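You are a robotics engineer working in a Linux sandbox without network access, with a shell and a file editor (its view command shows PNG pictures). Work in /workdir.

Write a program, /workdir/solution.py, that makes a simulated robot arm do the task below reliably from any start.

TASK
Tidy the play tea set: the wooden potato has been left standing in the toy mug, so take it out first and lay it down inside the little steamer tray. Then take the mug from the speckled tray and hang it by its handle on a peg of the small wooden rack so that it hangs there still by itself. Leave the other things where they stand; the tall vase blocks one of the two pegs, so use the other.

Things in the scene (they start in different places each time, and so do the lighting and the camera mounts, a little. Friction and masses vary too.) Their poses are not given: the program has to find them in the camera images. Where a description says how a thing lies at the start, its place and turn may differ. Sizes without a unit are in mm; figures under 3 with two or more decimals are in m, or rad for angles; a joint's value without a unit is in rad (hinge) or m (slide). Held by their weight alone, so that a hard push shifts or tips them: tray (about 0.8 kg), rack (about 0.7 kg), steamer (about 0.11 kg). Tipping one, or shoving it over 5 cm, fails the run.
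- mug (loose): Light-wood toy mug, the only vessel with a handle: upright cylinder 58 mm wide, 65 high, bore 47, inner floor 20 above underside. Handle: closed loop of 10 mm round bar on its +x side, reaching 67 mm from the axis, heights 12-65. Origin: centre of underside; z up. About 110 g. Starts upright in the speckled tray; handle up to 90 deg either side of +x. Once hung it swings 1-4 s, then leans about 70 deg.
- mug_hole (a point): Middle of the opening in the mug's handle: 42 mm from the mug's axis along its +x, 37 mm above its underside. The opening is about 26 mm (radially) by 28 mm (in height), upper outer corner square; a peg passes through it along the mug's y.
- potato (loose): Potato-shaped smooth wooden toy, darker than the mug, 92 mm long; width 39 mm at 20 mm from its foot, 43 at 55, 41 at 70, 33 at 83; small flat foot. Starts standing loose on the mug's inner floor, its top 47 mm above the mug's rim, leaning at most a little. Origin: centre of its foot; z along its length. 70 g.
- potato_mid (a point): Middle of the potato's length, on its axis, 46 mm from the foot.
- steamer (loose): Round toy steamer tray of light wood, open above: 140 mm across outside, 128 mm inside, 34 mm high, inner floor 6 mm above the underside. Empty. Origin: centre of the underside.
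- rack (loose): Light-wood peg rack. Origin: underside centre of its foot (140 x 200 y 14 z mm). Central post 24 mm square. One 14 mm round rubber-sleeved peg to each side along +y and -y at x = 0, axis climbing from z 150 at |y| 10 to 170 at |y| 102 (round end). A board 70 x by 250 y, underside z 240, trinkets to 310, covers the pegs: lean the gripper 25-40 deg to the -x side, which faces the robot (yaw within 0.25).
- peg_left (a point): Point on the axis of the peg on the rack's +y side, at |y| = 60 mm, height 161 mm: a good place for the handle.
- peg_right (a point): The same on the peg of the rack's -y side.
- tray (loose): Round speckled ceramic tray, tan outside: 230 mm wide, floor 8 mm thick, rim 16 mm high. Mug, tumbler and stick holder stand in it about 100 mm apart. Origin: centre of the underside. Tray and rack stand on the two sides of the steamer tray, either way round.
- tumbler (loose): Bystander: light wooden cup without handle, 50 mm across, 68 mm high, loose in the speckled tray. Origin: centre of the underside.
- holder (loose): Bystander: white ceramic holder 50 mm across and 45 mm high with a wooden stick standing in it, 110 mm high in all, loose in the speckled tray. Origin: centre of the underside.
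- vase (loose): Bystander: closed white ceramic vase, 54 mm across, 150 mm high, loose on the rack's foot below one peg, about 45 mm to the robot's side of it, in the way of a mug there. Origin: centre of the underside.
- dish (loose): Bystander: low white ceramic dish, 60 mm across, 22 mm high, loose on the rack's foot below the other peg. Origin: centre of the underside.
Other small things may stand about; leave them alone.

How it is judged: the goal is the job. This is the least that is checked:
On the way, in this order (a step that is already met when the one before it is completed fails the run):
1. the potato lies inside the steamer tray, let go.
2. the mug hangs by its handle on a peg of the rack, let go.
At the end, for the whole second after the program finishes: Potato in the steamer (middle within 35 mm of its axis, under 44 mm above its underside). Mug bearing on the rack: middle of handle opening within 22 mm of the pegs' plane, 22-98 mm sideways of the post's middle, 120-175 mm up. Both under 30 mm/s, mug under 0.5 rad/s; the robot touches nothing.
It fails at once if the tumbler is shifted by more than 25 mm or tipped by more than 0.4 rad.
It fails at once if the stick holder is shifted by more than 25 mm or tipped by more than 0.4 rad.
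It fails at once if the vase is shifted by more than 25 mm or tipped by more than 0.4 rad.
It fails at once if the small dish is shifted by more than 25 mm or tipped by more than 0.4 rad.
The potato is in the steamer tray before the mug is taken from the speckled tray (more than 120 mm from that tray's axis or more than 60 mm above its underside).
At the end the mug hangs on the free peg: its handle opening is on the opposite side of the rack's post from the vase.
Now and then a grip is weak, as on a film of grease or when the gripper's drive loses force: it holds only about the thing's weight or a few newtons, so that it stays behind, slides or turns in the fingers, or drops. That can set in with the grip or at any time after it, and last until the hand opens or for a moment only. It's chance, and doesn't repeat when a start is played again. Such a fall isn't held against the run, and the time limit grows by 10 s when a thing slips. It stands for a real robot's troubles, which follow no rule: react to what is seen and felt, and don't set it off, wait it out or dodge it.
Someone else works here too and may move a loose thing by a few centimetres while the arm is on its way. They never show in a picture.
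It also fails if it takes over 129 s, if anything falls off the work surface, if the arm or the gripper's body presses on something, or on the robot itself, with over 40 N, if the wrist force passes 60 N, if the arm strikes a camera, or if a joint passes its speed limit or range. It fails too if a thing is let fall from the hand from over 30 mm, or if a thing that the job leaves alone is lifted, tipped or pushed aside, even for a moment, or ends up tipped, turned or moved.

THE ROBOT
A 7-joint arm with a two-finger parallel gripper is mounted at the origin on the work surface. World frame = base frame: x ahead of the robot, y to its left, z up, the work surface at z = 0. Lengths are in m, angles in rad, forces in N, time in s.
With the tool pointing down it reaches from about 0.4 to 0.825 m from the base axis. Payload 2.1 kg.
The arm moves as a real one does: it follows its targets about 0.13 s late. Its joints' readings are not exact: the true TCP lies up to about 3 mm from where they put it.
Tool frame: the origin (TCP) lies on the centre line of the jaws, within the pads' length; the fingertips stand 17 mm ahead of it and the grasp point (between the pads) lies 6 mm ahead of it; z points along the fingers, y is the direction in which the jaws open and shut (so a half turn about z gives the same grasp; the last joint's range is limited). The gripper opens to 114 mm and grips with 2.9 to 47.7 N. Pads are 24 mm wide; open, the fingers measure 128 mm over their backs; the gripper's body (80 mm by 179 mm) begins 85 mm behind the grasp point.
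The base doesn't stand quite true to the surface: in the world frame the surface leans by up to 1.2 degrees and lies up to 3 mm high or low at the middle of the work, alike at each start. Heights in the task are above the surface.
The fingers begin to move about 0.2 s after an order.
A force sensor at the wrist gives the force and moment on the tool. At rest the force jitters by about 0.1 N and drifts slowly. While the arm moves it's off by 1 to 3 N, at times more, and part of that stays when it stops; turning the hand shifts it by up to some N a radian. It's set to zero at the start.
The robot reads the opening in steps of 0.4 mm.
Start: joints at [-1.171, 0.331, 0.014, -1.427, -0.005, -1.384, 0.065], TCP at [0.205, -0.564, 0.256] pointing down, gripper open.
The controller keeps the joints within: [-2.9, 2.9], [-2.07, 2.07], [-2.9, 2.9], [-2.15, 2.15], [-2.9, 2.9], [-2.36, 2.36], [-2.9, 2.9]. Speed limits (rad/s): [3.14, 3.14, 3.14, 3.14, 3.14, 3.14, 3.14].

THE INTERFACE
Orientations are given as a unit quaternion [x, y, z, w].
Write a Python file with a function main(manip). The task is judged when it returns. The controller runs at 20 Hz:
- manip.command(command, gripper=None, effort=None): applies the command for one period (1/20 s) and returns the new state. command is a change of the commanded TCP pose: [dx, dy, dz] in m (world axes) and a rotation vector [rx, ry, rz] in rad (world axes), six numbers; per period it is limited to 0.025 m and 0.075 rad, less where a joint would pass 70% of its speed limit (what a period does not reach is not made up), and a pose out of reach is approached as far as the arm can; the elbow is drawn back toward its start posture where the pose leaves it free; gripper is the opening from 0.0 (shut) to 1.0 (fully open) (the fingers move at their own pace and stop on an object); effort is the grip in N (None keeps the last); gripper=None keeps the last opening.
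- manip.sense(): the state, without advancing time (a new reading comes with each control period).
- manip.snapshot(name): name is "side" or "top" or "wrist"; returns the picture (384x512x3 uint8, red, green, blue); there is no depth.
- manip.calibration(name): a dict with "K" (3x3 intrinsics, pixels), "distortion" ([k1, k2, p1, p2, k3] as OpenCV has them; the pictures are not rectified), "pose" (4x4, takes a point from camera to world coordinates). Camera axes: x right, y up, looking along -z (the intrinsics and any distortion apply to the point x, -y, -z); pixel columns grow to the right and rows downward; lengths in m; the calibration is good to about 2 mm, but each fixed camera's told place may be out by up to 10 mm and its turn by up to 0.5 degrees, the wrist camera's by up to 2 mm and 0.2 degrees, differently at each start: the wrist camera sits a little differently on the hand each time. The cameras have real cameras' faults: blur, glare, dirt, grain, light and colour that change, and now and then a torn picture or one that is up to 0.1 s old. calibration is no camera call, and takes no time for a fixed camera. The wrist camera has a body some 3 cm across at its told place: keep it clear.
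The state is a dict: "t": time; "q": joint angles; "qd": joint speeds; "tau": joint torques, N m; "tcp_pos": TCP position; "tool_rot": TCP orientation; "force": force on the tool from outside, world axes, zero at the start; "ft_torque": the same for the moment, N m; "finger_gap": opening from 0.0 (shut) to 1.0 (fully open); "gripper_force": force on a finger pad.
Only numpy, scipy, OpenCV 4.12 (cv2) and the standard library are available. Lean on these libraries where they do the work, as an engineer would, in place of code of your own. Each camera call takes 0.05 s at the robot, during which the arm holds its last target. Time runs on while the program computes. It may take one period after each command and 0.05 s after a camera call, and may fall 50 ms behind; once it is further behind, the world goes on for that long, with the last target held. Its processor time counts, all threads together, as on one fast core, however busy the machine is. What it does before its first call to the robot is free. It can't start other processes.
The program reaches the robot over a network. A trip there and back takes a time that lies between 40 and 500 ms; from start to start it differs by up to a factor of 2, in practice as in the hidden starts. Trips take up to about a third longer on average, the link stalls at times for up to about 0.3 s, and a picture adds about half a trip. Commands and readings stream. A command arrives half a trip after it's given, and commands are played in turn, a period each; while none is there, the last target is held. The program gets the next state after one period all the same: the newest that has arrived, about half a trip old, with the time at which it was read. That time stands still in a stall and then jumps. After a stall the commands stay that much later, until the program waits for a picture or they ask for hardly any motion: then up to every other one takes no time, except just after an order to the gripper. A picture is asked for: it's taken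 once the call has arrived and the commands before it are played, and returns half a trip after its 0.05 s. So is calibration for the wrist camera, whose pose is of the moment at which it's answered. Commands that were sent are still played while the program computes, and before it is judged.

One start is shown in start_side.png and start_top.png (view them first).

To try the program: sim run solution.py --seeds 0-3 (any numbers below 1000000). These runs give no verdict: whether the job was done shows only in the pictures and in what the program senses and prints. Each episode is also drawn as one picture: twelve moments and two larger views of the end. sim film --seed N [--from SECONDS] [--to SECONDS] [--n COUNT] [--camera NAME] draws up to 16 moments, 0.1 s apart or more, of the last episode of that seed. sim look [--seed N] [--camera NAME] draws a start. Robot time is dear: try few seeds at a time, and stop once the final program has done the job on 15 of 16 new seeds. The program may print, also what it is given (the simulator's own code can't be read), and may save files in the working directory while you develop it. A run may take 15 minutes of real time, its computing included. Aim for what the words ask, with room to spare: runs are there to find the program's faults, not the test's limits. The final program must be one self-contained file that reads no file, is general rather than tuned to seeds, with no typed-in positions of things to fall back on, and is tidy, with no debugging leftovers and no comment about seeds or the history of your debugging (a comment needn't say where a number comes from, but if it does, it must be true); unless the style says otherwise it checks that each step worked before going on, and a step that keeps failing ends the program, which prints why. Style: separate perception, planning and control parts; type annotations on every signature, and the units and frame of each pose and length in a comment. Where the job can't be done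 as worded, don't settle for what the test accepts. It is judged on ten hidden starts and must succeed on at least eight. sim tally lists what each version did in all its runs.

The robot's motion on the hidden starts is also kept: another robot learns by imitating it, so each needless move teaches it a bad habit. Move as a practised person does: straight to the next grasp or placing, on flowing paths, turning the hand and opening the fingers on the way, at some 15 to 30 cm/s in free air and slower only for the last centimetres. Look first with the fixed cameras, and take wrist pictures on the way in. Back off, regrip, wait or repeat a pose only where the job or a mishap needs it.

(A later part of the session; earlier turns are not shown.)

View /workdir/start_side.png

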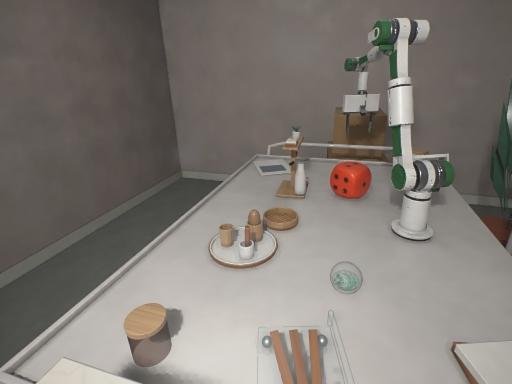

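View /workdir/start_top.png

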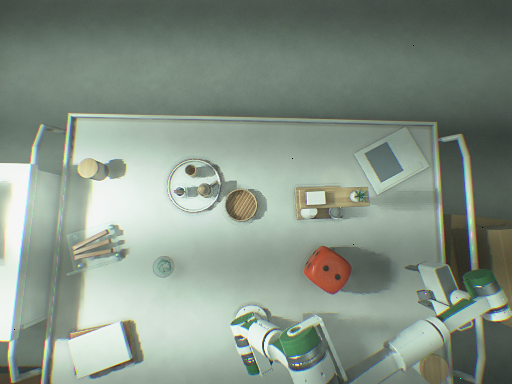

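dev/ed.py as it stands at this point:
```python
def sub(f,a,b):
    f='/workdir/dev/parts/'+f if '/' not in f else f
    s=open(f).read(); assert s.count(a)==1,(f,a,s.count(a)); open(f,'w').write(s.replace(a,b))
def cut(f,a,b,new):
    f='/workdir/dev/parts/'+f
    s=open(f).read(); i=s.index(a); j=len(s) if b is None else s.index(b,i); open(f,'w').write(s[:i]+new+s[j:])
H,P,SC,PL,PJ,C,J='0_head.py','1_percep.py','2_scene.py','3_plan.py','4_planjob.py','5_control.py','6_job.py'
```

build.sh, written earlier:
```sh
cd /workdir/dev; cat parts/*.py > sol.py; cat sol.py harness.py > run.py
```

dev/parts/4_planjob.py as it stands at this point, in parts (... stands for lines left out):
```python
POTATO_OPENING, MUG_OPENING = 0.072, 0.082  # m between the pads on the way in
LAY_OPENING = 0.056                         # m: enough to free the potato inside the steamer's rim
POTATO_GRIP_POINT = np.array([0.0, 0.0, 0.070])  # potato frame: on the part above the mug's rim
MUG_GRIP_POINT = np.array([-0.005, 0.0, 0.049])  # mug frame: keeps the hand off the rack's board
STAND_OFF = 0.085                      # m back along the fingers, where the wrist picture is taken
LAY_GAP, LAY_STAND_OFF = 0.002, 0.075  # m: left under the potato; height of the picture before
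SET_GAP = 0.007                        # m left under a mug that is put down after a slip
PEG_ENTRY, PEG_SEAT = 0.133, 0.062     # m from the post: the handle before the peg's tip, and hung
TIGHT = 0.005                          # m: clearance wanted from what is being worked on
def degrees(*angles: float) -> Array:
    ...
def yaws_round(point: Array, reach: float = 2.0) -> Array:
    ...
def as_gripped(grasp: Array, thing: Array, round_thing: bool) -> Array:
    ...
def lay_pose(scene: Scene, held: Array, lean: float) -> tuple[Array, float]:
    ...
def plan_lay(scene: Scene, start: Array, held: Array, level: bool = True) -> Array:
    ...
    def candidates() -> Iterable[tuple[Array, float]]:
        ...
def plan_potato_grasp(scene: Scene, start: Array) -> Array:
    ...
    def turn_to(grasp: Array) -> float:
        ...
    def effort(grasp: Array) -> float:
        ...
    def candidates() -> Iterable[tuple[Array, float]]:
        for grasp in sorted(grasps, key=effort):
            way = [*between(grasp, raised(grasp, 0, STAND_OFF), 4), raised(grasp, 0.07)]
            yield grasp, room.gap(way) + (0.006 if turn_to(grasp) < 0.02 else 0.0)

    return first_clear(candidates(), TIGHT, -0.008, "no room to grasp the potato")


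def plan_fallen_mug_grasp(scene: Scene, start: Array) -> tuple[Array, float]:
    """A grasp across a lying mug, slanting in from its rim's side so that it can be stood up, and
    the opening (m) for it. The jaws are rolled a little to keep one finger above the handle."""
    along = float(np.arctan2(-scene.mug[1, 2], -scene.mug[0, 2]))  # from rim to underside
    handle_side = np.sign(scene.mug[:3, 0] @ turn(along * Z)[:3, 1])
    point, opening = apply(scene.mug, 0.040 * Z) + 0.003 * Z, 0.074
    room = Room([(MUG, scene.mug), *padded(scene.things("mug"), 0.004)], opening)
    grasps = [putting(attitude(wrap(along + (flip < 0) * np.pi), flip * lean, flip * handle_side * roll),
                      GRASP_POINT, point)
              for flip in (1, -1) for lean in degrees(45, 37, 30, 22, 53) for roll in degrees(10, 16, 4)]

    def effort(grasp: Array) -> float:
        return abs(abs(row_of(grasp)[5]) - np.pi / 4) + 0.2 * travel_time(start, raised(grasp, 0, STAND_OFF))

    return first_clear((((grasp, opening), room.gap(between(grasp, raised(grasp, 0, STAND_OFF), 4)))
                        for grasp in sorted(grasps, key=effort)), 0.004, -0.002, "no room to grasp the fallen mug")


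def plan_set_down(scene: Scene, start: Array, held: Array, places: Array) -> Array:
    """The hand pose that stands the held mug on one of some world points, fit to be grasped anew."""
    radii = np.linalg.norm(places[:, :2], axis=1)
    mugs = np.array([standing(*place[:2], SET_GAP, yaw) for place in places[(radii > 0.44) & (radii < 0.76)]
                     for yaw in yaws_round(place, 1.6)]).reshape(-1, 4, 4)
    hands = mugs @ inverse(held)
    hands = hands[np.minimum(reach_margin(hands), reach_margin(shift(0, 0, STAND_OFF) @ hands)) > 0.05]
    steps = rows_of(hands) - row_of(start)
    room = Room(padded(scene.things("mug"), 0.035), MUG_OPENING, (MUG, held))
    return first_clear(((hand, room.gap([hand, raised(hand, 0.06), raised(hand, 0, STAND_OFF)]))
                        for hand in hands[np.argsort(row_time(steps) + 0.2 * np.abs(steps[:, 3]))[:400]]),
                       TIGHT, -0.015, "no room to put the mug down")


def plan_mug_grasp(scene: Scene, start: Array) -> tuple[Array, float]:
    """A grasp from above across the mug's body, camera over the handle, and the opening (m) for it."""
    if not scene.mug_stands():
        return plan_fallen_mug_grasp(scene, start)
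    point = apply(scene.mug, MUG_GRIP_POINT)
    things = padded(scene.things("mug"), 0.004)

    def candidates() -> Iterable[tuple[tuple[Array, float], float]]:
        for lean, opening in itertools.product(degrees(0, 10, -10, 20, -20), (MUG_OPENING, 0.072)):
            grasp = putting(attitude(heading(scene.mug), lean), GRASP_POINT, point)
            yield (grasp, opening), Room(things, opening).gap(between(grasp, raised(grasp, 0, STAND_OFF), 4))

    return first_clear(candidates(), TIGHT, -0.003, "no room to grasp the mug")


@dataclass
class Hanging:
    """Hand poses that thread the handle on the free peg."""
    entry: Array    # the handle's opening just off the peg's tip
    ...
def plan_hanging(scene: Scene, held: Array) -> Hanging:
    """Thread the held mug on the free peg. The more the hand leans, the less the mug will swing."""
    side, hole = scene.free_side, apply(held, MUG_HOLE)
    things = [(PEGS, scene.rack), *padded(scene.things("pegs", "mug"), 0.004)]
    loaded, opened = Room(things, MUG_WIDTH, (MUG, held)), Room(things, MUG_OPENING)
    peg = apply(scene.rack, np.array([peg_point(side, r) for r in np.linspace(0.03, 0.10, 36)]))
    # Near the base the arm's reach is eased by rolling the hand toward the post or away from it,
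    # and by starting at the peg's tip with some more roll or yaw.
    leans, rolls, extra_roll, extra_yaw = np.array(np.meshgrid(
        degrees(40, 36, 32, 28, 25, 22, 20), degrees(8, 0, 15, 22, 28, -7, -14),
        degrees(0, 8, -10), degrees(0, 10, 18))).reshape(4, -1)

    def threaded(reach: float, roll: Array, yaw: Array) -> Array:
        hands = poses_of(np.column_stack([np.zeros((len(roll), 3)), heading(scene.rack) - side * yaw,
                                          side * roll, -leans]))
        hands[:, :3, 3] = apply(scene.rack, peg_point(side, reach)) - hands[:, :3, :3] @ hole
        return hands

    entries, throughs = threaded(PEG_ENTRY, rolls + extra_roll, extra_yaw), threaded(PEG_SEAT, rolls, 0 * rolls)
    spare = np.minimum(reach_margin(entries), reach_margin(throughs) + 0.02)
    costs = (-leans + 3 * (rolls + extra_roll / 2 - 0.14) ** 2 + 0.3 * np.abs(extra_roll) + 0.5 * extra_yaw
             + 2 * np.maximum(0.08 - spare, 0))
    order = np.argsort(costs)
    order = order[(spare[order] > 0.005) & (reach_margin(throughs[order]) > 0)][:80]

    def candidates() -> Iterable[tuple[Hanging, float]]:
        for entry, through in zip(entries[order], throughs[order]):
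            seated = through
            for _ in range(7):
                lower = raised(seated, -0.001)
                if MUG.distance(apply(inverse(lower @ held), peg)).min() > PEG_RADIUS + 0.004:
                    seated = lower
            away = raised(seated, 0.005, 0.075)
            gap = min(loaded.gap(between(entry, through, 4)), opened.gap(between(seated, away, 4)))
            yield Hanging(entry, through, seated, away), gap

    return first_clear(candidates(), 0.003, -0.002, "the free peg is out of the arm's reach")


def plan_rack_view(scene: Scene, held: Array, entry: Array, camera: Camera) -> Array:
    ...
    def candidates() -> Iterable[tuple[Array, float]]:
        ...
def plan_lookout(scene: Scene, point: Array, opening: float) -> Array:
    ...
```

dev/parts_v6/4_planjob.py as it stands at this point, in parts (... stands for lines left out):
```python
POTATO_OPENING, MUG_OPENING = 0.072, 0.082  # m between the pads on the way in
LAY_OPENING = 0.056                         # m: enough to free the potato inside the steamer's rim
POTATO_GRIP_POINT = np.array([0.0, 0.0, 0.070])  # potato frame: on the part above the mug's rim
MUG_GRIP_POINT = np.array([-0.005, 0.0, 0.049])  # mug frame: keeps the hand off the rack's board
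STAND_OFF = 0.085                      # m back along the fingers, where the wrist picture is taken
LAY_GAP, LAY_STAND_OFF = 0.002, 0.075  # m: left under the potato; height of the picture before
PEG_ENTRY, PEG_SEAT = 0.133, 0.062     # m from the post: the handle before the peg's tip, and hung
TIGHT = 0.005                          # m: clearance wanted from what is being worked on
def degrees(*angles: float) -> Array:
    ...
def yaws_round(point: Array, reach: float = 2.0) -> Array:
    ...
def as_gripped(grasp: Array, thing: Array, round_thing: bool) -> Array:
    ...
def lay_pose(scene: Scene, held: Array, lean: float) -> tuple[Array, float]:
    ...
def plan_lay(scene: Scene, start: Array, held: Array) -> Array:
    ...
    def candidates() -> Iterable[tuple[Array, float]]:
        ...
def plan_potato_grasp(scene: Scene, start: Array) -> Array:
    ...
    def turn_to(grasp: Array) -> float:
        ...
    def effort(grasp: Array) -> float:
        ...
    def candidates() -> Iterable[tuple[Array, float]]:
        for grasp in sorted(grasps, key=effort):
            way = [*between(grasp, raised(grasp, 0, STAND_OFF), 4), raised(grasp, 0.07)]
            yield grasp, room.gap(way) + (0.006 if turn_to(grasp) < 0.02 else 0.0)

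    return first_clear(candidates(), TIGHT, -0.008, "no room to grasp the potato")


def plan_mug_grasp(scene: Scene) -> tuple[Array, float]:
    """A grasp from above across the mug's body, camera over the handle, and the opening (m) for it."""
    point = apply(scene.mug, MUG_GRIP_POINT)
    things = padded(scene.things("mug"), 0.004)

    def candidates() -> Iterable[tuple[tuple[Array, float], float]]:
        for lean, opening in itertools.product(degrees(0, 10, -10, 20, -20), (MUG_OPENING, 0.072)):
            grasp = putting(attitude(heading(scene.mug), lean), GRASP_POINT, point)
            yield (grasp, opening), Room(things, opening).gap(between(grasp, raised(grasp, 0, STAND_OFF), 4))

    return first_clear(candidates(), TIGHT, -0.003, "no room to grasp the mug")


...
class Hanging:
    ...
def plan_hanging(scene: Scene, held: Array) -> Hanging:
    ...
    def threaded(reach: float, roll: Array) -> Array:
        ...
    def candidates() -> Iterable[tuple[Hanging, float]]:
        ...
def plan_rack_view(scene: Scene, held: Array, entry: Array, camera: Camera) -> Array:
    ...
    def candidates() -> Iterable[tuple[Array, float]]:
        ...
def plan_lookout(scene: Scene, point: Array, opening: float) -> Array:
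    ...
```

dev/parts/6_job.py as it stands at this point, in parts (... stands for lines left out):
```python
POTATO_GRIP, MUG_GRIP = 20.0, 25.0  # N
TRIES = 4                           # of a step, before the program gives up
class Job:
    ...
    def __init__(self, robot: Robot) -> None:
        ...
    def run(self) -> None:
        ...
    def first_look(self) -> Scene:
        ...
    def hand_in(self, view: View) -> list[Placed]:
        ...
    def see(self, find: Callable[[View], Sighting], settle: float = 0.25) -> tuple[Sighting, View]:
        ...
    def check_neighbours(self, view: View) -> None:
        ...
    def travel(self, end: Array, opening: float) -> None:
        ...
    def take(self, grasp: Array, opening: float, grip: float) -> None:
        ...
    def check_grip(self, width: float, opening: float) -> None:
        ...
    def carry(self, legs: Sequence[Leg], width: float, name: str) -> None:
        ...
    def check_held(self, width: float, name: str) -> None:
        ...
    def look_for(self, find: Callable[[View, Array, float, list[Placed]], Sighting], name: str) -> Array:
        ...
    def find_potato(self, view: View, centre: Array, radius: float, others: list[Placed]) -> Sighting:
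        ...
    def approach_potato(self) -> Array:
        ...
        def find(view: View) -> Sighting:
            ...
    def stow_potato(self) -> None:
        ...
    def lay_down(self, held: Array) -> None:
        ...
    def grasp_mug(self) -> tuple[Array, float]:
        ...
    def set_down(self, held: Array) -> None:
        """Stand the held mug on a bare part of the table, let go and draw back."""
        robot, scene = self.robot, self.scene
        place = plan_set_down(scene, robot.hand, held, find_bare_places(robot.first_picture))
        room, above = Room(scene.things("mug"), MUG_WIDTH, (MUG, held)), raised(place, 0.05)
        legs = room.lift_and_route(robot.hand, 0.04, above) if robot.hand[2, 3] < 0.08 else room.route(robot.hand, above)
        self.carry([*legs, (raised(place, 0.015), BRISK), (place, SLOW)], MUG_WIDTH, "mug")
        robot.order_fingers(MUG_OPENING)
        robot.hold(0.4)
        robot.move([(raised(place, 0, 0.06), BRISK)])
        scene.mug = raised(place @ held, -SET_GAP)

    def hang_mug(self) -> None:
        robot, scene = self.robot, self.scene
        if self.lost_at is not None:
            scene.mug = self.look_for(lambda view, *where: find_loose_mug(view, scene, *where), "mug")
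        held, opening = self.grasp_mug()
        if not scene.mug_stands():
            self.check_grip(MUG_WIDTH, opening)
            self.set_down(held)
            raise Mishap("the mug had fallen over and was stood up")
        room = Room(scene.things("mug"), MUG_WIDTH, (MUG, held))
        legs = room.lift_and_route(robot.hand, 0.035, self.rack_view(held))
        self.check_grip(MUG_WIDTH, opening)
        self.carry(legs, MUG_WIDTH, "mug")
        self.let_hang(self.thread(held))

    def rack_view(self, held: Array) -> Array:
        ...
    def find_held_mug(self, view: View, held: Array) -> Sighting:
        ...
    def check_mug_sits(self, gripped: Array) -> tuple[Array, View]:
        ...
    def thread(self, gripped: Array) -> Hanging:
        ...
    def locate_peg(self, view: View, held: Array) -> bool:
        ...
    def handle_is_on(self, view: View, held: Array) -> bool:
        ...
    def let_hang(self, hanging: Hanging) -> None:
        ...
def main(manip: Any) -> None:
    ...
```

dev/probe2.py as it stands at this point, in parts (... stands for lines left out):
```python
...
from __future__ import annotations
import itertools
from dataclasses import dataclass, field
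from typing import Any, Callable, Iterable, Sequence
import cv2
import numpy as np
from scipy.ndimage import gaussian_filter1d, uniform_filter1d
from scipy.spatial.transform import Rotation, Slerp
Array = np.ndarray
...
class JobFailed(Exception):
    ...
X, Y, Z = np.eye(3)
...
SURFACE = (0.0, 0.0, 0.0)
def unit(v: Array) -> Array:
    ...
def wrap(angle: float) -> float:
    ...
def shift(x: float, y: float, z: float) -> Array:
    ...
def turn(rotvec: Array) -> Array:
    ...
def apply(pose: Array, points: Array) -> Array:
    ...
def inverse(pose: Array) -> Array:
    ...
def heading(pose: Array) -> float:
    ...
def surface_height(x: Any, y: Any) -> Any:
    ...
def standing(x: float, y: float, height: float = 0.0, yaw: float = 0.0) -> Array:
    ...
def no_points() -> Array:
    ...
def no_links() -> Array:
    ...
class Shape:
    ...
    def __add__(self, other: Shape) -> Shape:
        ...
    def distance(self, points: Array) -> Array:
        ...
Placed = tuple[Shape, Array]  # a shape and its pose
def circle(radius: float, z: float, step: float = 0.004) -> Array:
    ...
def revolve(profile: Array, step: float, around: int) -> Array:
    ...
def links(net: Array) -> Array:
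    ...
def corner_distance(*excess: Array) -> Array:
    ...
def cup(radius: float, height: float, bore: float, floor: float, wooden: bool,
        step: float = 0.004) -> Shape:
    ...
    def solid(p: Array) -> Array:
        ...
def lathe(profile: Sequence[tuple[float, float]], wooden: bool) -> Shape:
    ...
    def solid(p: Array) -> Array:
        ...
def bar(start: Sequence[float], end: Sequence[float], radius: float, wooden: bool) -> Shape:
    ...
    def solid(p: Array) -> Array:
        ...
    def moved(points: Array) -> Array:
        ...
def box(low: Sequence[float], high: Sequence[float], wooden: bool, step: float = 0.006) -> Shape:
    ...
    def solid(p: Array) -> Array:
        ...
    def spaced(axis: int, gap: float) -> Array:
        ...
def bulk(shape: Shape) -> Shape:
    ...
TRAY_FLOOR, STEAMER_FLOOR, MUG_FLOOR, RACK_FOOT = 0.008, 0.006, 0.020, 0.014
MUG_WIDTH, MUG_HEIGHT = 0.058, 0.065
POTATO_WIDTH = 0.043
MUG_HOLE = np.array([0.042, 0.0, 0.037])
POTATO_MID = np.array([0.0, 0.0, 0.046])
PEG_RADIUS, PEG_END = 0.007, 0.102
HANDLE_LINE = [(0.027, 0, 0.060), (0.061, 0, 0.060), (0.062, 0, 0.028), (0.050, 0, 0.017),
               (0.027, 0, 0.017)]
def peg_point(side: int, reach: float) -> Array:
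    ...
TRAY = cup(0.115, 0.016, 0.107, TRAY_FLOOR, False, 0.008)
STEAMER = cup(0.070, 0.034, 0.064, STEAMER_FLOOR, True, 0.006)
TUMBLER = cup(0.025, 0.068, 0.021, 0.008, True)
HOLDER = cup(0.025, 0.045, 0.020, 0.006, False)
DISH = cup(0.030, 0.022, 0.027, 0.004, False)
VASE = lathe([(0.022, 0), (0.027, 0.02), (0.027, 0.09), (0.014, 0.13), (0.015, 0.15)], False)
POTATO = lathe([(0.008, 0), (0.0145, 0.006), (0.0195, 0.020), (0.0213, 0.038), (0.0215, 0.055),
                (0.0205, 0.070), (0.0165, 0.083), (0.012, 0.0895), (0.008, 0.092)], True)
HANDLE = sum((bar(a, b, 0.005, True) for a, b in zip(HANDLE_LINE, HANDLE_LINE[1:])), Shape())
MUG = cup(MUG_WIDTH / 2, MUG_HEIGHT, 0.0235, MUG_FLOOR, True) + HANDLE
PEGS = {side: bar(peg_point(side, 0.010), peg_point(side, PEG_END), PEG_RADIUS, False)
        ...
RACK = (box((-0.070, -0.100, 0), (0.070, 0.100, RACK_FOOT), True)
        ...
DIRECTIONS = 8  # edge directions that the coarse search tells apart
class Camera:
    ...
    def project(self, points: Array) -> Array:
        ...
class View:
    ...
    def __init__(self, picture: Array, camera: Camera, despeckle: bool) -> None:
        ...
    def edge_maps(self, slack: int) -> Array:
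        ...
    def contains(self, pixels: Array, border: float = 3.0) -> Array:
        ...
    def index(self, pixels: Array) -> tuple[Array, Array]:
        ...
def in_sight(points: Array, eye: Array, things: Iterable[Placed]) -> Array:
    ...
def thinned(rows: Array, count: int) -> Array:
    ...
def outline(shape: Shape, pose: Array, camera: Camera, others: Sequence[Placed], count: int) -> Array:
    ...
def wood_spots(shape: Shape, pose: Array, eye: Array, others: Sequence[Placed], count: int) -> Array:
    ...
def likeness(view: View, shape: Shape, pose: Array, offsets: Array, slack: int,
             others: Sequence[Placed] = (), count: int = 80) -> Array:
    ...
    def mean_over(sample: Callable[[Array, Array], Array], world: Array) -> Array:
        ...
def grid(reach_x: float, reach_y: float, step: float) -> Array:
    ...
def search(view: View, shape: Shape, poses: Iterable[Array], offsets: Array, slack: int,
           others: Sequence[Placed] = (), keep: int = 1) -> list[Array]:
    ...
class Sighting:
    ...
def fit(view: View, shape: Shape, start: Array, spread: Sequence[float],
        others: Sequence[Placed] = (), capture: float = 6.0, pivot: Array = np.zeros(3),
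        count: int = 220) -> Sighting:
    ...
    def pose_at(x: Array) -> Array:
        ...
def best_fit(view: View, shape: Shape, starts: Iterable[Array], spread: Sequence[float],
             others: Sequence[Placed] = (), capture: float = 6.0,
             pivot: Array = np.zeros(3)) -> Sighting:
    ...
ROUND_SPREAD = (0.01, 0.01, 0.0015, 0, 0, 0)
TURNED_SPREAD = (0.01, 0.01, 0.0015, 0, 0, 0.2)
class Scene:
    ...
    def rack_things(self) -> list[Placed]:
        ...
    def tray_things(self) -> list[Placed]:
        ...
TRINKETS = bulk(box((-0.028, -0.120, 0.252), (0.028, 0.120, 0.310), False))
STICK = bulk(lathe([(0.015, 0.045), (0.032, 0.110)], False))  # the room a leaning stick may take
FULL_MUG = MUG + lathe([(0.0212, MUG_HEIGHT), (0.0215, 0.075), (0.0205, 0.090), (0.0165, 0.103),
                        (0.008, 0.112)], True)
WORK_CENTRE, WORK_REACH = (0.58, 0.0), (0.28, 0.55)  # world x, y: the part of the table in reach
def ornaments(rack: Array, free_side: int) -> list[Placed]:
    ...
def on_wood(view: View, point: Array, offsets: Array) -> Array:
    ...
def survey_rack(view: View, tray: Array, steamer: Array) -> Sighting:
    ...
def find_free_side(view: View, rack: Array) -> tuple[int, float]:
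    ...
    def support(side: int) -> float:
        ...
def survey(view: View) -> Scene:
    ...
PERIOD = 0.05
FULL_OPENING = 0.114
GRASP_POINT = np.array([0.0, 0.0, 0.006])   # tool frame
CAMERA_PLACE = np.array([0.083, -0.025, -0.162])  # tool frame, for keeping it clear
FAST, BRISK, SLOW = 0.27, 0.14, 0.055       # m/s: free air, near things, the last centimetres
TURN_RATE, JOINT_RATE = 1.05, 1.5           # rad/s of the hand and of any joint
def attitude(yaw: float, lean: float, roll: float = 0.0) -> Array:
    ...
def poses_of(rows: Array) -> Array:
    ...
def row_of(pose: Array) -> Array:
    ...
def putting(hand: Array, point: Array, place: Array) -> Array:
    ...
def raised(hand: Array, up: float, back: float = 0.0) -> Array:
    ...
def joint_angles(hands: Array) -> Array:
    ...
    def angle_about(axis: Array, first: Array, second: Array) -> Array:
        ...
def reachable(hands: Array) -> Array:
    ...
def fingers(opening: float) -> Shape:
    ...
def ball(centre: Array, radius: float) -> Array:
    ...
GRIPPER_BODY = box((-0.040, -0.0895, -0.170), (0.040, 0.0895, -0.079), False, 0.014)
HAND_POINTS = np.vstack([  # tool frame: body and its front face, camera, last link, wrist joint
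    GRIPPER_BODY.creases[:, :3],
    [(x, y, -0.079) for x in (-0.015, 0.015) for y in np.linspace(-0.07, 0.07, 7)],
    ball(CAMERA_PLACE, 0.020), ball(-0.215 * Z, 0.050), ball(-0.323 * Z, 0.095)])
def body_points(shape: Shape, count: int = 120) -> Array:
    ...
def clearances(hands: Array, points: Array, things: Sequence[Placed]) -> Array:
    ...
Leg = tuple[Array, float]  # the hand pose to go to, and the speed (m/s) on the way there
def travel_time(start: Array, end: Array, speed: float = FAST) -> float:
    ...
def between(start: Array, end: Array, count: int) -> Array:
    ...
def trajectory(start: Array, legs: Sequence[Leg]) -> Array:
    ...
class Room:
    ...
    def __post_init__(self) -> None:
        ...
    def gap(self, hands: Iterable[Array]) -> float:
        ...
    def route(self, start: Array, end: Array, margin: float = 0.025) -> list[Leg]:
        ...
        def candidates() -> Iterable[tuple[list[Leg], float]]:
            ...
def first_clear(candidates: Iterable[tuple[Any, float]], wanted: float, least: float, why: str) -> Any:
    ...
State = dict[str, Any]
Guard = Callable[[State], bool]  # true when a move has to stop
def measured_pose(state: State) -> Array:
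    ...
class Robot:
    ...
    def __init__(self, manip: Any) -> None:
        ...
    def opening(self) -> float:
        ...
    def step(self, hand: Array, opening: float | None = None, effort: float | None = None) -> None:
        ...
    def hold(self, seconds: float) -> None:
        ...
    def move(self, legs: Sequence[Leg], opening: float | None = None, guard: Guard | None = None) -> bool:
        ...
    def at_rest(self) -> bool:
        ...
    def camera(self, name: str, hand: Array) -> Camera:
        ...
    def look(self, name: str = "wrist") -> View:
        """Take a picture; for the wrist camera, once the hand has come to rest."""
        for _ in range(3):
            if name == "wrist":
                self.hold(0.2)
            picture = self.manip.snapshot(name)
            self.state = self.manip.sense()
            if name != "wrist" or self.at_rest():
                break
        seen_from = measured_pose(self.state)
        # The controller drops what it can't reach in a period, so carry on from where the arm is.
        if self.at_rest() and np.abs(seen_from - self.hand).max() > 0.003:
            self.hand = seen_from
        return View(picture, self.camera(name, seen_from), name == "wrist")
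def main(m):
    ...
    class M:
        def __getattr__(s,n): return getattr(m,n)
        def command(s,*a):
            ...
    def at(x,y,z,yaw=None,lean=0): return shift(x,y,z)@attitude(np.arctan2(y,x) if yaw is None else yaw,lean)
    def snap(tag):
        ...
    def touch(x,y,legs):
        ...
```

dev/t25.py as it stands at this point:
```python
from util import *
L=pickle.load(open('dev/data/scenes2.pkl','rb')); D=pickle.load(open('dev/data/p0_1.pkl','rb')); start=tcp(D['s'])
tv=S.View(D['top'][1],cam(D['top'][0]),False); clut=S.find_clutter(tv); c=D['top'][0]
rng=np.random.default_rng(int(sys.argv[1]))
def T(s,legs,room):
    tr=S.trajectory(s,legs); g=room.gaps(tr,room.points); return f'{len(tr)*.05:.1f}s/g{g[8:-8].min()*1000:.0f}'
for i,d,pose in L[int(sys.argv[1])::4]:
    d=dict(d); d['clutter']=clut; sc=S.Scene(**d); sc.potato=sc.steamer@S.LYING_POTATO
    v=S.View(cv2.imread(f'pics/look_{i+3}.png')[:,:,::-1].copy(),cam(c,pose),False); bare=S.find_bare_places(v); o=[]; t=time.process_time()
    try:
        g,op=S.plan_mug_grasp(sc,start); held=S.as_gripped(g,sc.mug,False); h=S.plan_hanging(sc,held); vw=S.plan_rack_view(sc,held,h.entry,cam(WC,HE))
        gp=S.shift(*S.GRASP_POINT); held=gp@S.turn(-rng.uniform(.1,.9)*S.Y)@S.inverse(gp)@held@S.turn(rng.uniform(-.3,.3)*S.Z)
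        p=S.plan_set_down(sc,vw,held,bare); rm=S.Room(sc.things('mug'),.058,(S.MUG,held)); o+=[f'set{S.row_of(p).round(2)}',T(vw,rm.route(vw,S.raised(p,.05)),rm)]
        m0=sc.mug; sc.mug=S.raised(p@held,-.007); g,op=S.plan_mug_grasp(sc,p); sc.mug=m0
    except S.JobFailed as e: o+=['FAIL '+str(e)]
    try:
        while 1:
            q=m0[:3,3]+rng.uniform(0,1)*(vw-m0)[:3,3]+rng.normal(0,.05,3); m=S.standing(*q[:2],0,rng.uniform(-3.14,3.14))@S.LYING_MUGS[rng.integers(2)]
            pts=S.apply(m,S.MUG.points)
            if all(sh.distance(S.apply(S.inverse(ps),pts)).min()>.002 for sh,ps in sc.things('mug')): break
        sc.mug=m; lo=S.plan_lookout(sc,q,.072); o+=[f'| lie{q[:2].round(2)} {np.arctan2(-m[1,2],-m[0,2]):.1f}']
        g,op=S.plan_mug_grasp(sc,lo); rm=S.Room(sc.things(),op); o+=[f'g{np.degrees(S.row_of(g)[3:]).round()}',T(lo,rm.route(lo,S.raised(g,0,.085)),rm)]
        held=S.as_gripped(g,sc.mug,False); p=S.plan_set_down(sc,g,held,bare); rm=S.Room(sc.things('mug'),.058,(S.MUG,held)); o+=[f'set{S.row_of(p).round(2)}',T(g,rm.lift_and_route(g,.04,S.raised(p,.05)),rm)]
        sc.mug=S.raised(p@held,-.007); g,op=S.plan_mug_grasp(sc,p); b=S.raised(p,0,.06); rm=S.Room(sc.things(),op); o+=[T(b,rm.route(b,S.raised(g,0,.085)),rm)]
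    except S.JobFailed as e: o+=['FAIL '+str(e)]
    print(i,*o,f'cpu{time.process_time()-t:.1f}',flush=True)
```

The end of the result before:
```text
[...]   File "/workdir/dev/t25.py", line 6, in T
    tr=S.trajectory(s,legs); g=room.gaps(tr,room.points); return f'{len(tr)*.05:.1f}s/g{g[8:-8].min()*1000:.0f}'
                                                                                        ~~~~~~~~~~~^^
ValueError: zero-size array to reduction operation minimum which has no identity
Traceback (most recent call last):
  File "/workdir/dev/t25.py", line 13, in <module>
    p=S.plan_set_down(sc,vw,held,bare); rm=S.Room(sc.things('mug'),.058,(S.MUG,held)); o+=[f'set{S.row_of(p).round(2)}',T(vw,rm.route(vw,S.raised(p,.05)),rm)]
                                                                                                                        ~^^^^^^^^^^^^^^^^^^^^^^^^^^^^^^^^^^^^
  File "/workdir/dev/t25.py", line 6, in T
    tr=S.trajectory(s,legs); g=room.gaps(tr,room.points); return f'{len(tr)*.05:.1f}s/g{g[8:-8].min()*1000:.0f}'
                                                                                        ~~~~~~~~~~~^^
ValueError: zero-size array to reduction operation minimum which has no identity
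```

```bash
cd /workdir/dev; python3 - <<'E'
from ed import *
sub(PJ,"> 0)][:80]","> 0)][:40]")
cut(PJ,"def plan_fallen_mug_grasp","def plan_mug_grasp",'''def plan_fallen_mug_grasp(scene: Scene, start: Array) -> tuple[Array, float]:
    """A grasp across a lying mug, and the opening (m) for it: if possible slanting in from the rim's
    side, so that it can be stood up. The jaws are rolled a little to keep one finger above the handle."""
    along = float(np.arctan2(-scene.mug[1, 2], -scene.mug[0, 2]))  # from rim to underside
    handle_side = np.sign(scene.mug[:3, 0] @ turn(along * Z)[:3, 1])
    point, opening = apply(scene.mug, 0.038 * Z) + 0.003 * Z, 0.072
    room = Room([(MUG, scene.mug), *padded(scene.things("mug"), 0.002)], opening)
    grasps = [putting(attitude(wrap(along + (flip < 0) * np.pi), flip * lean, flip * handle_side * roll),
                      GRASP_POINT, point)
              for lean in degrees(45, 37, 30, 53, 0, 15, -15, -30) for roll in degrees(10, 16, 4) for flip in (1, -1)]

    def effort(grasp: Array) -> float:
        return abs(grasp[:3, 2] @ scene.mug[:3, 2] + 0.7) + 0.1 * travel_time(start, raised(grasp, 0, STAND_OFF))

    def candidates() -> Iterable[tuple[tuple[Array, float], float]]:
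        for grasp in sorted(grasps, key=effort):
            yield (grasp, opening), room.gap([*between(grasp, raised(grasp, 0, STAND_OFF), 4), raised(grasp, 0.04)])

    return first_clear(candidates(), 0.004, -0.002, "no room to grasp the fallen mug")


def plan_set_down(scene: Scene, start: Array, held: Array, places: Array) -> Array:
    """The hand pose that puts the held mug on one of some world points, fit to be grasped anew:
    standing, or if the fingers point too little toward its underside for that, lying crosswise."""
    radii = np.linalg.norm(places[:, :2], axis=1)
    if held[2, 2] < -0.4:
        mugs = [standing(*place[:2], SET_GAP, yaw) for place in places[(radii > 0.44) & (radii < 0.76)]
                for yaw in yaws_round(place, 1.6)]
    else:
        mugs = [standing(*place[:2], SET_GAP, np.arctan2(place[1], place[0]) + yaw) @ rest
                for place in places[(radii > 0.5) & (radii < 0.7)] for yaw in (-1.6, 1.6) for rest in LYING_MUGS]
    hands = np.reshape(mugs, (-1, 4, 4)) @ inverse(held)
    hands = hands[np.minimum(reach_margin(hands), reach_margin(shift(0, 0, STAND_OFF) @ hands)) > 0.05]
    steps = rows_of(hands) - row_of(start)
    hands = hands[np.argsort(row_time(steps) + 0.2 * np.abs(steps[:, 3]))[:300]]

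    def candidates() -> Iterable[tuple[Array, float]]:
        for pad in (0.045, 0.02):
            room = Room(padded(scene.things("mug"), pad), MUG_OPENING, (MUG, held))
            for hand in hands[room.gaps(hands, room.few_points) > 0.003]:
                yield hand, room.gap([hand, raised(hand, 0.06), raised(hand, 0, STAND_OFF)])

    return first_clear(candidates(), 0.003, 0.0, "no room to put the mug down")


''')
sub(J,'''        held, opening = self.grasp_mug()
        if not scene.mug_stands():
            self.check_grip(MUG_WIDTH, opening)
            self.set_down(held)
            raise Mishap("the mug had fallen over and was stood up")
''','''        for _ in range(3):
            held, opening = self.grasp_mug()
            if scene.mug_stands():
                break
            self.check_grip(MUG_WIDTH, opening)
            self.set_down(held)
        else:
            raise Mishap("the mug does not stay upright")
''')
sub(J,'"""Stand the held mug on a bare','"""Put the held mug on a bare')
s=open('t25.py').read().replace("g[8:-8].min()","g[8:].min()").replace("def T(s,legs,room):\n    tr=S.trajectory(s,legs); g=room.gaps(tr,room.points);","def T(s,legs,room):\n    tr=S.trajectory(s,legs); g=room.gaps(tr,room.points);")
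open('t25.py','w').write(s)
E
sh build.sh; cd ..; for k in 0 1 2 3; do python3 dev/t25.py $k > /tmp/p$k.txt & done; wait; cat /tmp/p[0-3].txt | sort -n | sed 's/  */ /g'
```

```text
2 set[ 0.57 0.48 0.06 -0.17 0.01 -0.6 ] 0.8s/g50 | lie[0.65 0.02] 3.0 g[-7. 4. 0.] 0.9s/g42 set[ 0.43 0.29 0.05 -0.99 0.06 0.01] 2.6s/g17 1.1s/g16 cpu0.7
3 set[ 0.42 -0.48 0.05 0.09 0.01 -0.52] 0.8s/g50 | lie[0.6 0.05] -0.1 g[ -7. 4. -15.] 0.9s/g50 set[ 0.67 0.07 0.04 -1.45 0.05 -0.25] 1.9s/g32 0.9s/g37 cpu0.4
4 set[ 0.43 0.24 0.06 -0.77 0.01 -0.29] 1.1s/g50 | lie[0.36 0.09] 1.2 g[68. -4. 30.] 1.5s/g39 set[ 0.43 0.3 0.05 2.15 -0.08 0.52] 1.6s/g32 1.2s/g24 cpu0.4
5 set[ 0.46 -0.04 0.06 1.09 0.01 -0.19] 1.4s/g32 | lie[ 0.4 -0.14] 3.0 g[ -8. -16. 53.] 1.9s/g8 FAIL no free path for the arm cpu1.2
6 set[ 0.42 0.24 0.06 -0.67 0.01 -0.29] 0.9s/g50 | lie[0.42 0.13] 0.1 g[ 6. 4. -0.] 0.9s/g50 set[ 0.4 0.33 0.05 -0.85 0.06 0.01] 1.7s/g32 1.2s/g36 cpu0.4
7 set[ 0.66 -0.02 0.06 -0.78 0.01 -0.84] 2.4s/g28 | lie[ 0.36 -0.07] 1.5 g[-92. 4. 37.] 1.9s/g6 set[ 0.67 -0.05 0.04 -1.59 -0.01 -0.92] 2.4s/g27 1.9s/g17 cpu0.8
8 set[ 0.63 -0.03 0.06 0.66 0.01 -0.34] 1.2s/g28 | lie[ 0.61 -0.01] 2.6 g[-33. 4. 45.] 1.5s/g26 set[ 0.39 0.33 0.05 -0.63 0.01 -0.79] 3.1s/g19 1.9s/g27 cpu0.6
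9 set[ 0.45 -0.48 0.05 0.23 0.01 -0.69] 0.7s/g50 | lie[ 0.53 -0.03] -1.6 FAIL no room to grasp the fallen mug cpu0.4
10 set[ 0.43 0.22 0.06 -0.95 0. -0.7 ] 1.1s/g50 | lie[0.45 0.13] 2.2 g[124. 4. 0.] 2.1s/g7 set[ 0.43 0.3 0.05 2.15 0.07 -0. ] 1.7s/g9 0.7s/g12 cpu0.7
11 set[ 0.51 0.45 0.06 -0.31 0.01 -0.71] 0.8s/g50 | lie[0.4 0.08] -1.7 g[81. 4. 0.] 1.5s/g39 set[ 0.64 -0.02 0.04 1.55 0.07 -0. ] 1.8s/g20 1.2s/g13 cpu0.6
12 set[ 0.63 0.09 0.06 0.14 0.01 -0.26] 1.2s/g25 | lie[0.63 0.12] -1.6 g[90. -4. 45.] 1.9s/g39 set[ 0.73 0.2 0.05 1.99 -0. -0.79] 2.1s/g30 1.7s/g27 cpu0.4
13 set[ 0.66 0.07 0.06 -0.78 0.01 -0.86] 1.7s/g50 | lie[0.6 0.06] -0.2 g[-10. -16. -30.] 1.2s/g15 set[ 0.41 -0.42 0.04 -0.16 0.01 1.05] 3.2s/g24 2.6s/g28 cpu0.8
14 set[ 0.51 -0.43 0.05 0.48 0.01 -0.88] 0.8s/g50 | lie[0.57 0.08] -2.8 g[22. -4. 45.] 1.4s/g44 set[ 0.72 0.21 0.05 -0.22 0.01 -0.78] 2.6s/g30 1.8s/g27 cpu0.5
15 set[ 0.51 0.51 0.07 -0.24 0.01 -0.45] 0.8s/g50 | lie[0.61 0.48] 1.6 g[ 93. -16. 15.] 2.1s/g34 set[ 0.46 0.48 0.05 2.34 -0.29 0.26] 1.3s/g32 1.1s/g15 cpu0.7
16 set[ 0.6 -0.03 0.06 0.28 0.01 -0.55] 1.4s/g28 | lie[ 0.51 -0.12] -2.7 g[23. -4. 45.] 1.5s/g31 set[ 0.69 0.06 0.05 0.58 0.01 -0.79] 2.3s/g30 2.3s/g27 cpu0.7
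17 set[ 0.4 0.22 0.06 -1.15 0. -0.34] 1.0s/g50 | lie[ 0.59 -0.03] -1.8 g[-106. 4. 0.] 2.0s/g30 set[ 0.58 -0.39 0.04 -2.13 0.07 -0. ] 2.1s/g19 1.1s/g30 cpu0.6
18 set[ 0.69 0. 0.06 -0.39 0.01 -0.42] 2.0s/g38 | lie[ 0.57 -0.1 ] 1.2 g[68. 4. 15.] 2.5s/g23 set[ 0.67 -0.06 0.04 1.45 0.07 0.26] 1.5s/g2 1.5s/g12 cpu0.9
19 FAIL no free path for the arm | lie[ 0.32 -0.52] 2.3 g[-48. -10. 45.] 1.4s/g33 set[ 0.73 -0.16 0.04 1.2 0.01 -0.81] 3.1s/g29 1.7s/g27 cpu1.2
20 set[ 0.63 0.06 0.06 -0.64 0.01 -0.7 ] 2.5s/g29 | lie[ 0.41 -0.05] -0.7 g[138. 10. 0.] 2.7s/g25 set[ 0.64 0.04 0.04 1.65 0.18 -0. ] 1.7s/g26 1.1s/g26 cpu0.6
21 set[ 0.51 0.51 0.07 -0.18 0.01 -0.41] 0.8s/g50 | lie[0.64 0.1 ] 1.8 g[-75. 4. 37.] 1.9s/g22 set[ 0.4 0.37 0.05 -1.38 -0. -0.93] 2.7s/g25 1.8s/g24 cpu0.7
22 set[ 0.51 -0.27 0.06 0.07 0.01 -0.26] 0.9s/g50 | lie[0.5 0.03] -1.0 g[-59. 4. -15.] 1.5s/g50 set[ 0.64 0.16 0.04 -1.31 0.07 -0.26] 1.6s/g17 0.9s/g21 cpu0.5
23 set[ 0.48 0.48 0.07 -0.3 0.01 -0.26] 0.9s/g50 | lie[0.52 0.51] -1.2 g[110. -4. 45.] 1.8s/g35 set[ 0.73 0.11 0.05 1.87 0. -0.79] 3.2s/g25 1.7s/g27 cpu1.0
24 set[ 0.69 -0.03 0.06 -0.57 0.01 -0.55] 2.5s/g25 | lie[ 0.36 -0.01] -1.7 g[81. 4. 45.] 2.0s/g45 set[ 0.46 0.44 0.05 1.26 0.01 -0.78] 2.5s/g24 1.7s/g27 cpu0.5
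25 set[ 0.48 0.48 0.06 -0.09 0.01 -0.79] 0.8s/g50 | lie[0.64 0.04] 2.8 g[-21. 4. 37.] 1.3s/g43 set[ 0.37 0.28 0.05 -0.89 0. -0.92] 3.0s/g23 2.0s/g32 cpu0.7
26 set[ 0.51 0.3 0.06 0.03 0.01 -0.36] 0.7s/g50 | lie[0.47 0.17] 0.5 g[ 31. 10. -15.] 0.9s/g50 set[ 0.39 0.45 0.05 -0.7 0.17 -0.25] 2.4s/g32 0.9s/g36 cpu0.3
27 set[ 0.6 -0.05 0.06 -0.82 0.01 -0.59] 2.5s/g29 | lie[ 0.51 -0.15] -1.4 g[-78. -4. -45.] 1.9s/g45 set[ 0.59 -0.09 0.05 0.28 0.01 0.77] 3.0s/g27 2.3s/g29 cpu0.9
28 set[ 0.45 0.51 0.07 -0.14 0.01 -0.19] 0.9s/g50 | lie[0.55 0.18] -2.0 g[-113. 16. 15.] 2.6s/g17 set[ 0.64 0.03 0.04 -1.5 0.28 0.27] 1.8s/g-2 1.1s/g31 cpu0.8
29 set[ 0.6 0.33 0.06 -0.23 0.01 -0.4 ] 0.8s/g50 | lie[0.56 0.21] -0.6 g[-32. 4. -37.] 1.8s/g46 set[ 0.53 0.51 0.05 -0.45 0.01 0.92] 2.2s/g15 2.4s/g31 cpu0.6
30 set[ 0.6 0.08 0.06 0.57 0.01 -0.68] 2.6s/g33 | lie[0.42 0.09] 2.3 g[-50. 4. 45.] 1.7s/g45 set[ 0.69 -0.15 0.04 -0.73 0.01 -0.79] 2.4s/g30 2.4s/g27 cpu0.6
31 set[ 0.45 -0.42 0.05 -0.02 0.01 -0.17] 1.0s/g50 | lie[ 0.55 -0.4 ] -0.4 FAIL no room to grasp the fallen mug cpu0.3
32 set[ 0.6 0.03 0.06 -0.29 0.01 -0.41] 1.8s/g30 | lie[ 0.32 -0.08] -0.1 g[-4. 16. 15.] 1.0s/g36 set[ 0.64 -0.03 0.04 1.5 0.27 0.24] 2.9s/g26 1.3s/g19 cpu0.7
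33 set[ 0.42 -0.48 0.05 -0.11 0.01 -0.49] 0.7s/g50 | lie[ 0.43 -0.44] -1.1 g[-62. -16. 30.] 2.4s/g24 set[ 0.43 -0.48 0.04 -2.38 -0.29 0.52] 2.1s/g-6 0.9s/g38 cpu0.9
34 set[ 0.48 0.51 0.07 0.04 0.01 -0.52] 0.8s/g50 | lie[0.48 0.46] 2.7 g[-27. -16. 0.] 1.6s/g32 FAIL no free path for the arm cpu1.2
35 set[ 0.43 -0.18 0.06 0.43 0.01 -0.13] 0.9s/g50 | lie[0.53 0.05] 0.7 g[ 42. 16. -45.] 1.7s/g45 set[0.38 0.39 0.05 0.18 0.01 0.79] 2.7s/g35 2.5s/g28 cpu0.6
36 set[ 0.54 0.42 0.06 -0.05 0.01 -0.61] 0.8s/g50 | lie[ 0.61 -0. ] 1.1 g[ 62. -4. -37.] 1.8s/g25 set[0.37 0.28 0.05 1.07 0.01 0.93] 2.3s/g25 2.4s/g28 cpu0.7
37 set[ 0.48 -0.54 0.05 -0.06 0.01 -0.16] 1.2s/g23 | lie[0.6 0.01] -1.7 g[83. -4. 45.] 2.0s/g45 set[ 0.7 -0.19 0.04 1.45 0.01 -0.79] 2.1s/g30 1.7s/g27 cpu0.8
38 set[ 0.49 0.19 0.06 -1.05 0. -0.87] 2.6s/g24 | lie[ 0.63 -0.05] -1.2 g[-67. 4. 30.] 2.0s/g24 set[ 0.52 -0.45 0.04 -2.26 0.06 0.52] 2.4s/g29 1.6s/g32 cpu1.1
39 set[ 0.42 -0.42 0.05 -0.53 0.01 -0.47] 0.9s/g47 | lie[ 0.37 -0.04] -1.3 g[-77. 4. 30.] 1.7s/g23 set[ 0.43 -0.45 0.04 -2.35 0.06 0.52] 2.7s/g17 1.1s/g40 cpu0.8
40 FAIL no free path for the arm | lie[ 0.64 -0.22] -2.2 g[56. -4. 45.] 1.9s/g45 set[ 0.73 -0.22 0.04 1.22 0.01 -0.79] 2.1s/g25 1.7s/g27 cpu1.1
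41 set[ 0.34 0.3 0.06 -0.86 0. -0.35] 1.2s/g50 | lie[0.59 0.02] -3.1 g[ 2. 4. 37.] 1.2s/g46 set[ 0.72 -0. 0.05 0.28 0.01 -0.93] 2.9s/g27 2.1s/g24 cpu0.6
42 set[ 0.42 0.45 0.06 -0.1 0.01 -0.89] 1.1s/g50 | lie[0.45 0.27] -2.7 FAIL no room to grasp the fallen mug cpu0.3
43 set[ 0.57 0.33 0.06 -0.18 0.01 -0.84] 1.5s/g50 | lie[0.59 0.08] -0.2 g[-13. 4. -15.] 0.9s/g50 set[ 0.52 0.28 0.05 -1.06 0.06 -0.26] 2.0s/g13 0.9s/g37 cpu0.4
44 set[ 0.33 0.34 0.06 -0.79 0.01 -0.79] 1.5s/g49 | lie[0.34 0.34] -2.0 g[ 63. -10. 45.] 1.6s/g18 set[ 0.67 0.17 0.05 1.46 0.01 -0.79] 3.1s/g-2 1.8s/g24 cpu0.9
45 set[ 0.45 0.42 0.06 0.08 0.01 -0.55] 0.8s/g50 | lie[0.34 0.27] -1.3 g[107. -4. 45.] 1.8s/g45 FAIL no free path for the arm cpu1.0
46 set[ 0.51 0.51 0.06 0.12 0.01 -0.9 ] 0.9s/g50 | lie[0.43 0.51] -2.6 g[31. 4. 30.] 1.2s/g29 set[ 0.48 0.54 0.05 0.11 0.01 -1.04] 2.5s/g28 2.6s/g29 cpu0.5
47 set[ 0.54 0.42 0.06 -0.26 0.01 -0.86] 0.8s/g50 | lie[0.64 0.04] -0.2 g[-12. 16. 0.] 1.2s/g20 set[ 0.46 0.3 0.05 -0.97 0.27 0.01] 2.6s/g-5 1.2s/g35 cpu0.7
48 set[ 0.33 0.33 0.06 -0.63 0.01 -0.76] 1.2s/g40 | lie[0.41 0.09] -0.0 g[-1. 4. 15.] 0.9s/g34 set[ 0.64 0.18 0.04 -1.27 0.06 0.27] 2.0s/g24 0.7s/g16 cpu0.6
49 set[ 0.42 0.42 0.07 -0.04 0.01 -0.4 ] 0.7s/g50 | lie[ 0.57 -0.02] -1.4 g[-78. 4. -0.] 1.6s/g26 set[ 0.61 -0.02 0.04 -1.59 0.07 -0. ] 0.9s/g34 0.5s/g50 cpu0.5
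50 set[ 0.6 -0.03 0.06 0.41 0.01 -0.31] 1.0s/g50 | lie[0.65 0.02] -2.3 g[-133. 4. 15.] 2.5s/g28 set[ 0.46 0.21 0.05 -1.11 0.08 0.27] 1.9s/g24 1.5s/g34 cpu0.6
51 set[ 0.72 0.09 0.06 -0.61 0.01 -0.77] 1.7s/g34 | lie[0.68 0.04] -2.9 g[15. -4. 30.] 1.9s/g27 set[ 0.54 -0.34 0.04 0.76 0.01 -1.05] 3.7s/g-3 2.1s/g15 cpu1.4
52 set[ 0.39 -0.45 0.05 -0.2 0.01 -0.13] 1.0s/g50 | lie[ 0.45 -0.29] 2.3 g[134. 4. 0.] 3.0s/g24 set[ 0.4 -0.45 0.04 0.7 0.09 0.01] 2.4s/g24 1.1s/g36 cpu0.7
53 set[ 0.48 -0.48 0.05 0.24 0.01 -0.78] 0.7s/g50 | lie[ 0.47 -0.46] 0.0 g[ 2. 4. -45.] 1.8s/g21 FAIL no free path for the arm cpu1.2
54 set[ 0.45 -0.51 0.05 -0.07 0.01 -0.52] 0.9s/g42 | lie[ 0.58 -0.07] -1.8 g[76. 4. 45.] 2.0s/g36 set[ 0.49 0.41 0.05 1.19 0.01 -0.78] 2.7s/g28 1.7s/g27 cpu0.6
55 set[ 0.67 -0.32 0.05 -1.48 -0. -0.38] 2.7s/g14 | lie[ 0.39 -0.49] -1.1 g[-61. 10. -15.] 1.2s/g16 set[ 0.46 0.25 0.05 -1.06 0.17 -0.26] 4.1s/g-0 0.9s/g36 cpu1.5
56 set[ 0.66 -0.06 0.06 0.44 0.01 -0.53] 1.0s/g31 | lie[ 0.6 -0.03] 1.3 g[ 73. -4. -45.] 2.1s/g39 set[ 0.73 -0.14 0.04 1.24 0.01 0.79] 2.1s/g30 2.4s/g30 cpu0.5
57 FAIL the free peg is out of the arm's reach | lie[ 0.46 -0.41] 0.4 g[ 23. 4. -45.] 1.9s/g20 set[ 0.67 0.02 0.05 -0.97 0. 0.8 ] 3.0s/g26 2.3s/g16 cpu0.5
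58 set[ 0.63 -0.39 0.05 -0.05 0.01 -0.77] 1.2s/g50 | lie[0.62 0.03] 2.4 g[140. -4. 0.] 2.5s/g26 set[ 0.61 0.32 0.05 2.04 -0.06 -0. ] 1.8s/g19 1.0s/g40 cpu0.4
59 FAIL no free path for the arm | lie[ 0.62 -0.13] 2.1 g[-59. 4. 45.] 2.6s/g31 set[ 0.73 -0.08 0.04 -1.04 0. -0.79] 2.5s/g-2 2.0s/g27 cpu1.2
60 set[ 0.45 -0.51 0.05 0.18 0.01 -0.74] 0.9s/g50 | lie[ 0.49 -0.11] -1.5 g[-85. -4. -45.] 2.0s/g45 set[ 0.72 0.14 0.05 -2.45 -0.01 0.78] 2.4s/g30 4.2s/g27 cpu0.7
61 set[ 0.46 -0.4 0.05 1.01 0.01 -0.8 ] 1.6s/g26 | lie[0.6 0.09] -3.1 g[ 2. -4. 37.] 1.2s/g46 set[ 0.72 0.18 0.05 0.54 0.01 -0.93] 3.0s/g30 FAIL no free path for the arm cpu0.8
62 set[ 0.54 -0.42 0.05 -0.09 0.01 -0.79] 0.8s/g50 | lie[ 0.59 -0. ] -1.1 g[-64. 4. -45.] 2.0s/g45 set[ 0.43 -0.31 0.04 -1.04 0. 0.79] 2.4s/g31 2.2s/g25 cpu0.7
63 set[ 0.48 -0.51 0.05 -0.04 0.01 -0.65] 0.8s/g50 | lie[ 0.42 -0.33] -1.5 FAIL no free path for the arm cpu0.7
64 set[ 0.42 0.3 0.06 0.14 0.01 -0.21] 1.7s/g29 | lie[0.55 0.01] 1.2 g[ 70. -10. -45.] 2.1s/g16 set[0.37 0.31 0.05 1.23 0.01 0.79] 2.7s/g-5 2.4s/g31 cpu0.7
65 set[ 0.48 -0.51 0.05 -0.22 0.01 -0.62] 0.7s/g50 | lie[ 0.42 -0.39] -1.8 g[-104. 4. -45.] 2.0s/g17 set[ 0.49 -0.52 0.04 -1.84 -0.01 0.79] 2.5s/g11 2.4s/g25 cpu0.8
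66 set[ 0.57 0.03 0.06 0.38 0.01 -0.43] 1.6s/g26 | lie[ 0.43 -0.02] 1.9 g[-71. 10. 15.] 1.6s/g12 set[ 0.61 0.05 0.04 -1.5 0.17 0.26] 1.8s/g14 0.5s/g50 cpu0.7
67 set[ 0.66 0.03 0.06 0.17 0.01 -0.27] 1.6s/g28 | lie[ 0.46 -0.1 ] 2.7 FAIL no room to grasp the fallen mug cpu0.4
68 set[ 0.57 0.33 0.06 0.13 0.01 -0.41] 0.7s/g50 | lie[0.51 0.21] -1.3 g[-72. -4. -45.] 2.1s/g45 set[ 0.43 0.47 0.05 -1.81 -0.01 0.78] 2.3s/g30 4.2s/g27 cpu0.7
69 set[ 0.57 0.33 0.06 0.03 0.01 -0.52] 0.7s/g50 | lie[0.53 0.3 ] 2.9 g[-12. -16. 15.] 1.2s/g14 set[ 0.47 0.42 0.05 -0.86 -0.29 0.27] 1.4s/g19 0.7s/g15 cpu0.5
70 set[ 0.67 0.32 0.06 1.79 0. -0.56] 3.0s/g17 | lie[0.56 0.16] -0.4 g[-24. -4. 15.] 2.4s/g19 set[ 0.64 0.12 0.04 -1.36 -0.08 0.27] 1.8s/g3 1.4s/g14 cpu1.3
71 set[ 0.42 0.3 0.06 -0.63 0.01 -0.74] 1.1s/g50 | lie[0.61 0.1 ] -0.9 g[-50. 16. -15.] 1.4s/g8 set[ 0.42 0.36 0.05 -0.85 0.28 -0.26] 2.5s/g7 0.9s/g36 cpu0.6
72 set[ 0.69 -0.05 0.06 -0.84 0.01 -0.54] 2.4s/g22 | lie[ 0.42 -0.1 ] -1.7 g[-100. 4. -53.] 2.2s/g42 set[ 0.73 0.02 0.05 -1.4 -0. 0.65] 2.2s/g29 2.3s/g26 cpu0.8
73 set[ 0.69 -0.27 0.05 -0.02 0.01 -0.22] 2.6s/g24 | lie[ 0.48 -0.51] -3.0 g[ 9. -16. 45.] 2.2s/g19 set[ 0.72 -0.15 0.04 -0.72 0.01 -0.78] 3.3s/g-5 1.6s/g28 cpu1.1
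74 set[ 0.7 -0.26 0.05 -1.33 -0. -0.45] 2.9s/g20 | lie[ 0.47 -0.15] 1.3 g[72. 4. 15.] 2.1s/g25 set[0.49 0.21 0.05 1.95 0.06 0.26] 2.4s/g12 1.4s/g19 cpu1.1
75 set[ 0.57 0.06 0.06 0.38 0.01 -0.4 ] 0.9s/g50 | lie[0.54 0.1 ] 0.7 g[ 40. 10. -37.] 1.5s/g45 set[ 0.62 0.02 0.05 -0.67 0.01 0.94] 2.8s/g24 2.5s/g24 cpu0.8
76 set[ 0.51 0.45 0.06 -0.06 0.01 -0.85] 0.9s/g50 | lie[0.64 0.09] -2.8 g[21. 16. 15.] 2.3s/g14 FAIL no free path for the arm cpu1.2
77 set[ 0.45 -0.51 0.05 -0.09 0.01 -0.39] 0.8s/g50 | lie[ 0.44 -0.13] 0.9 g[51. -4. -0.] 1.5s/g34 set[ 0.58 -0.07 0.04 1.44 -0.08 -0.01] 1.7s/g30 0.8s/g25 cpu0.6
78 set[ 0.43 0.11 0.06 1.86 0. -0.52] 1.8s/g25 | lie[ 0.47 -0.08] -2.5 g[34. -4. 45.] 1.5s/g27 set[ 0.73 -0.19 0.04 1.25 0.01 -0.79] 2.3s/g11 1.7s/g29 cpu0.6
79 set[ 0.64 -0.4 0.05 0.89 0.01 -0.46] 2.3s/g16 | lie[ 0.5 -0.02] 0.9 g[51. -4. 0.] 1.5s/g26 set[ 0.64 -0.04 0.04 1.49 -0.08 -0.01] 1.2s/g32 1.1s/g10 cpu1.0
80 set[ 0.48 -0.09 0.06 0.01 0.01 -0.13] 1.1s/g50 | lie[ 0.55 -0.07] -2.0 g[67. -4. 45.] 1.9s/g32 set[ 0.43 -0.43 0.04 1.13 0.01 -0.78] 2.5s/g29 1.7s/g27 cpu0.5
81 set[ 0.61 -0.11 0.06 -0.97 0. -0.66] 2.9s/g25 | lie[ 0.42 -0.06] 2.2 g[123. -4. -15.] 2.5s/g21 set[ 0.58 -0.01 0.04 1.54 -0.06 -0.26] 1.4s/g18 0.6s/g50 cpu0.8
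```

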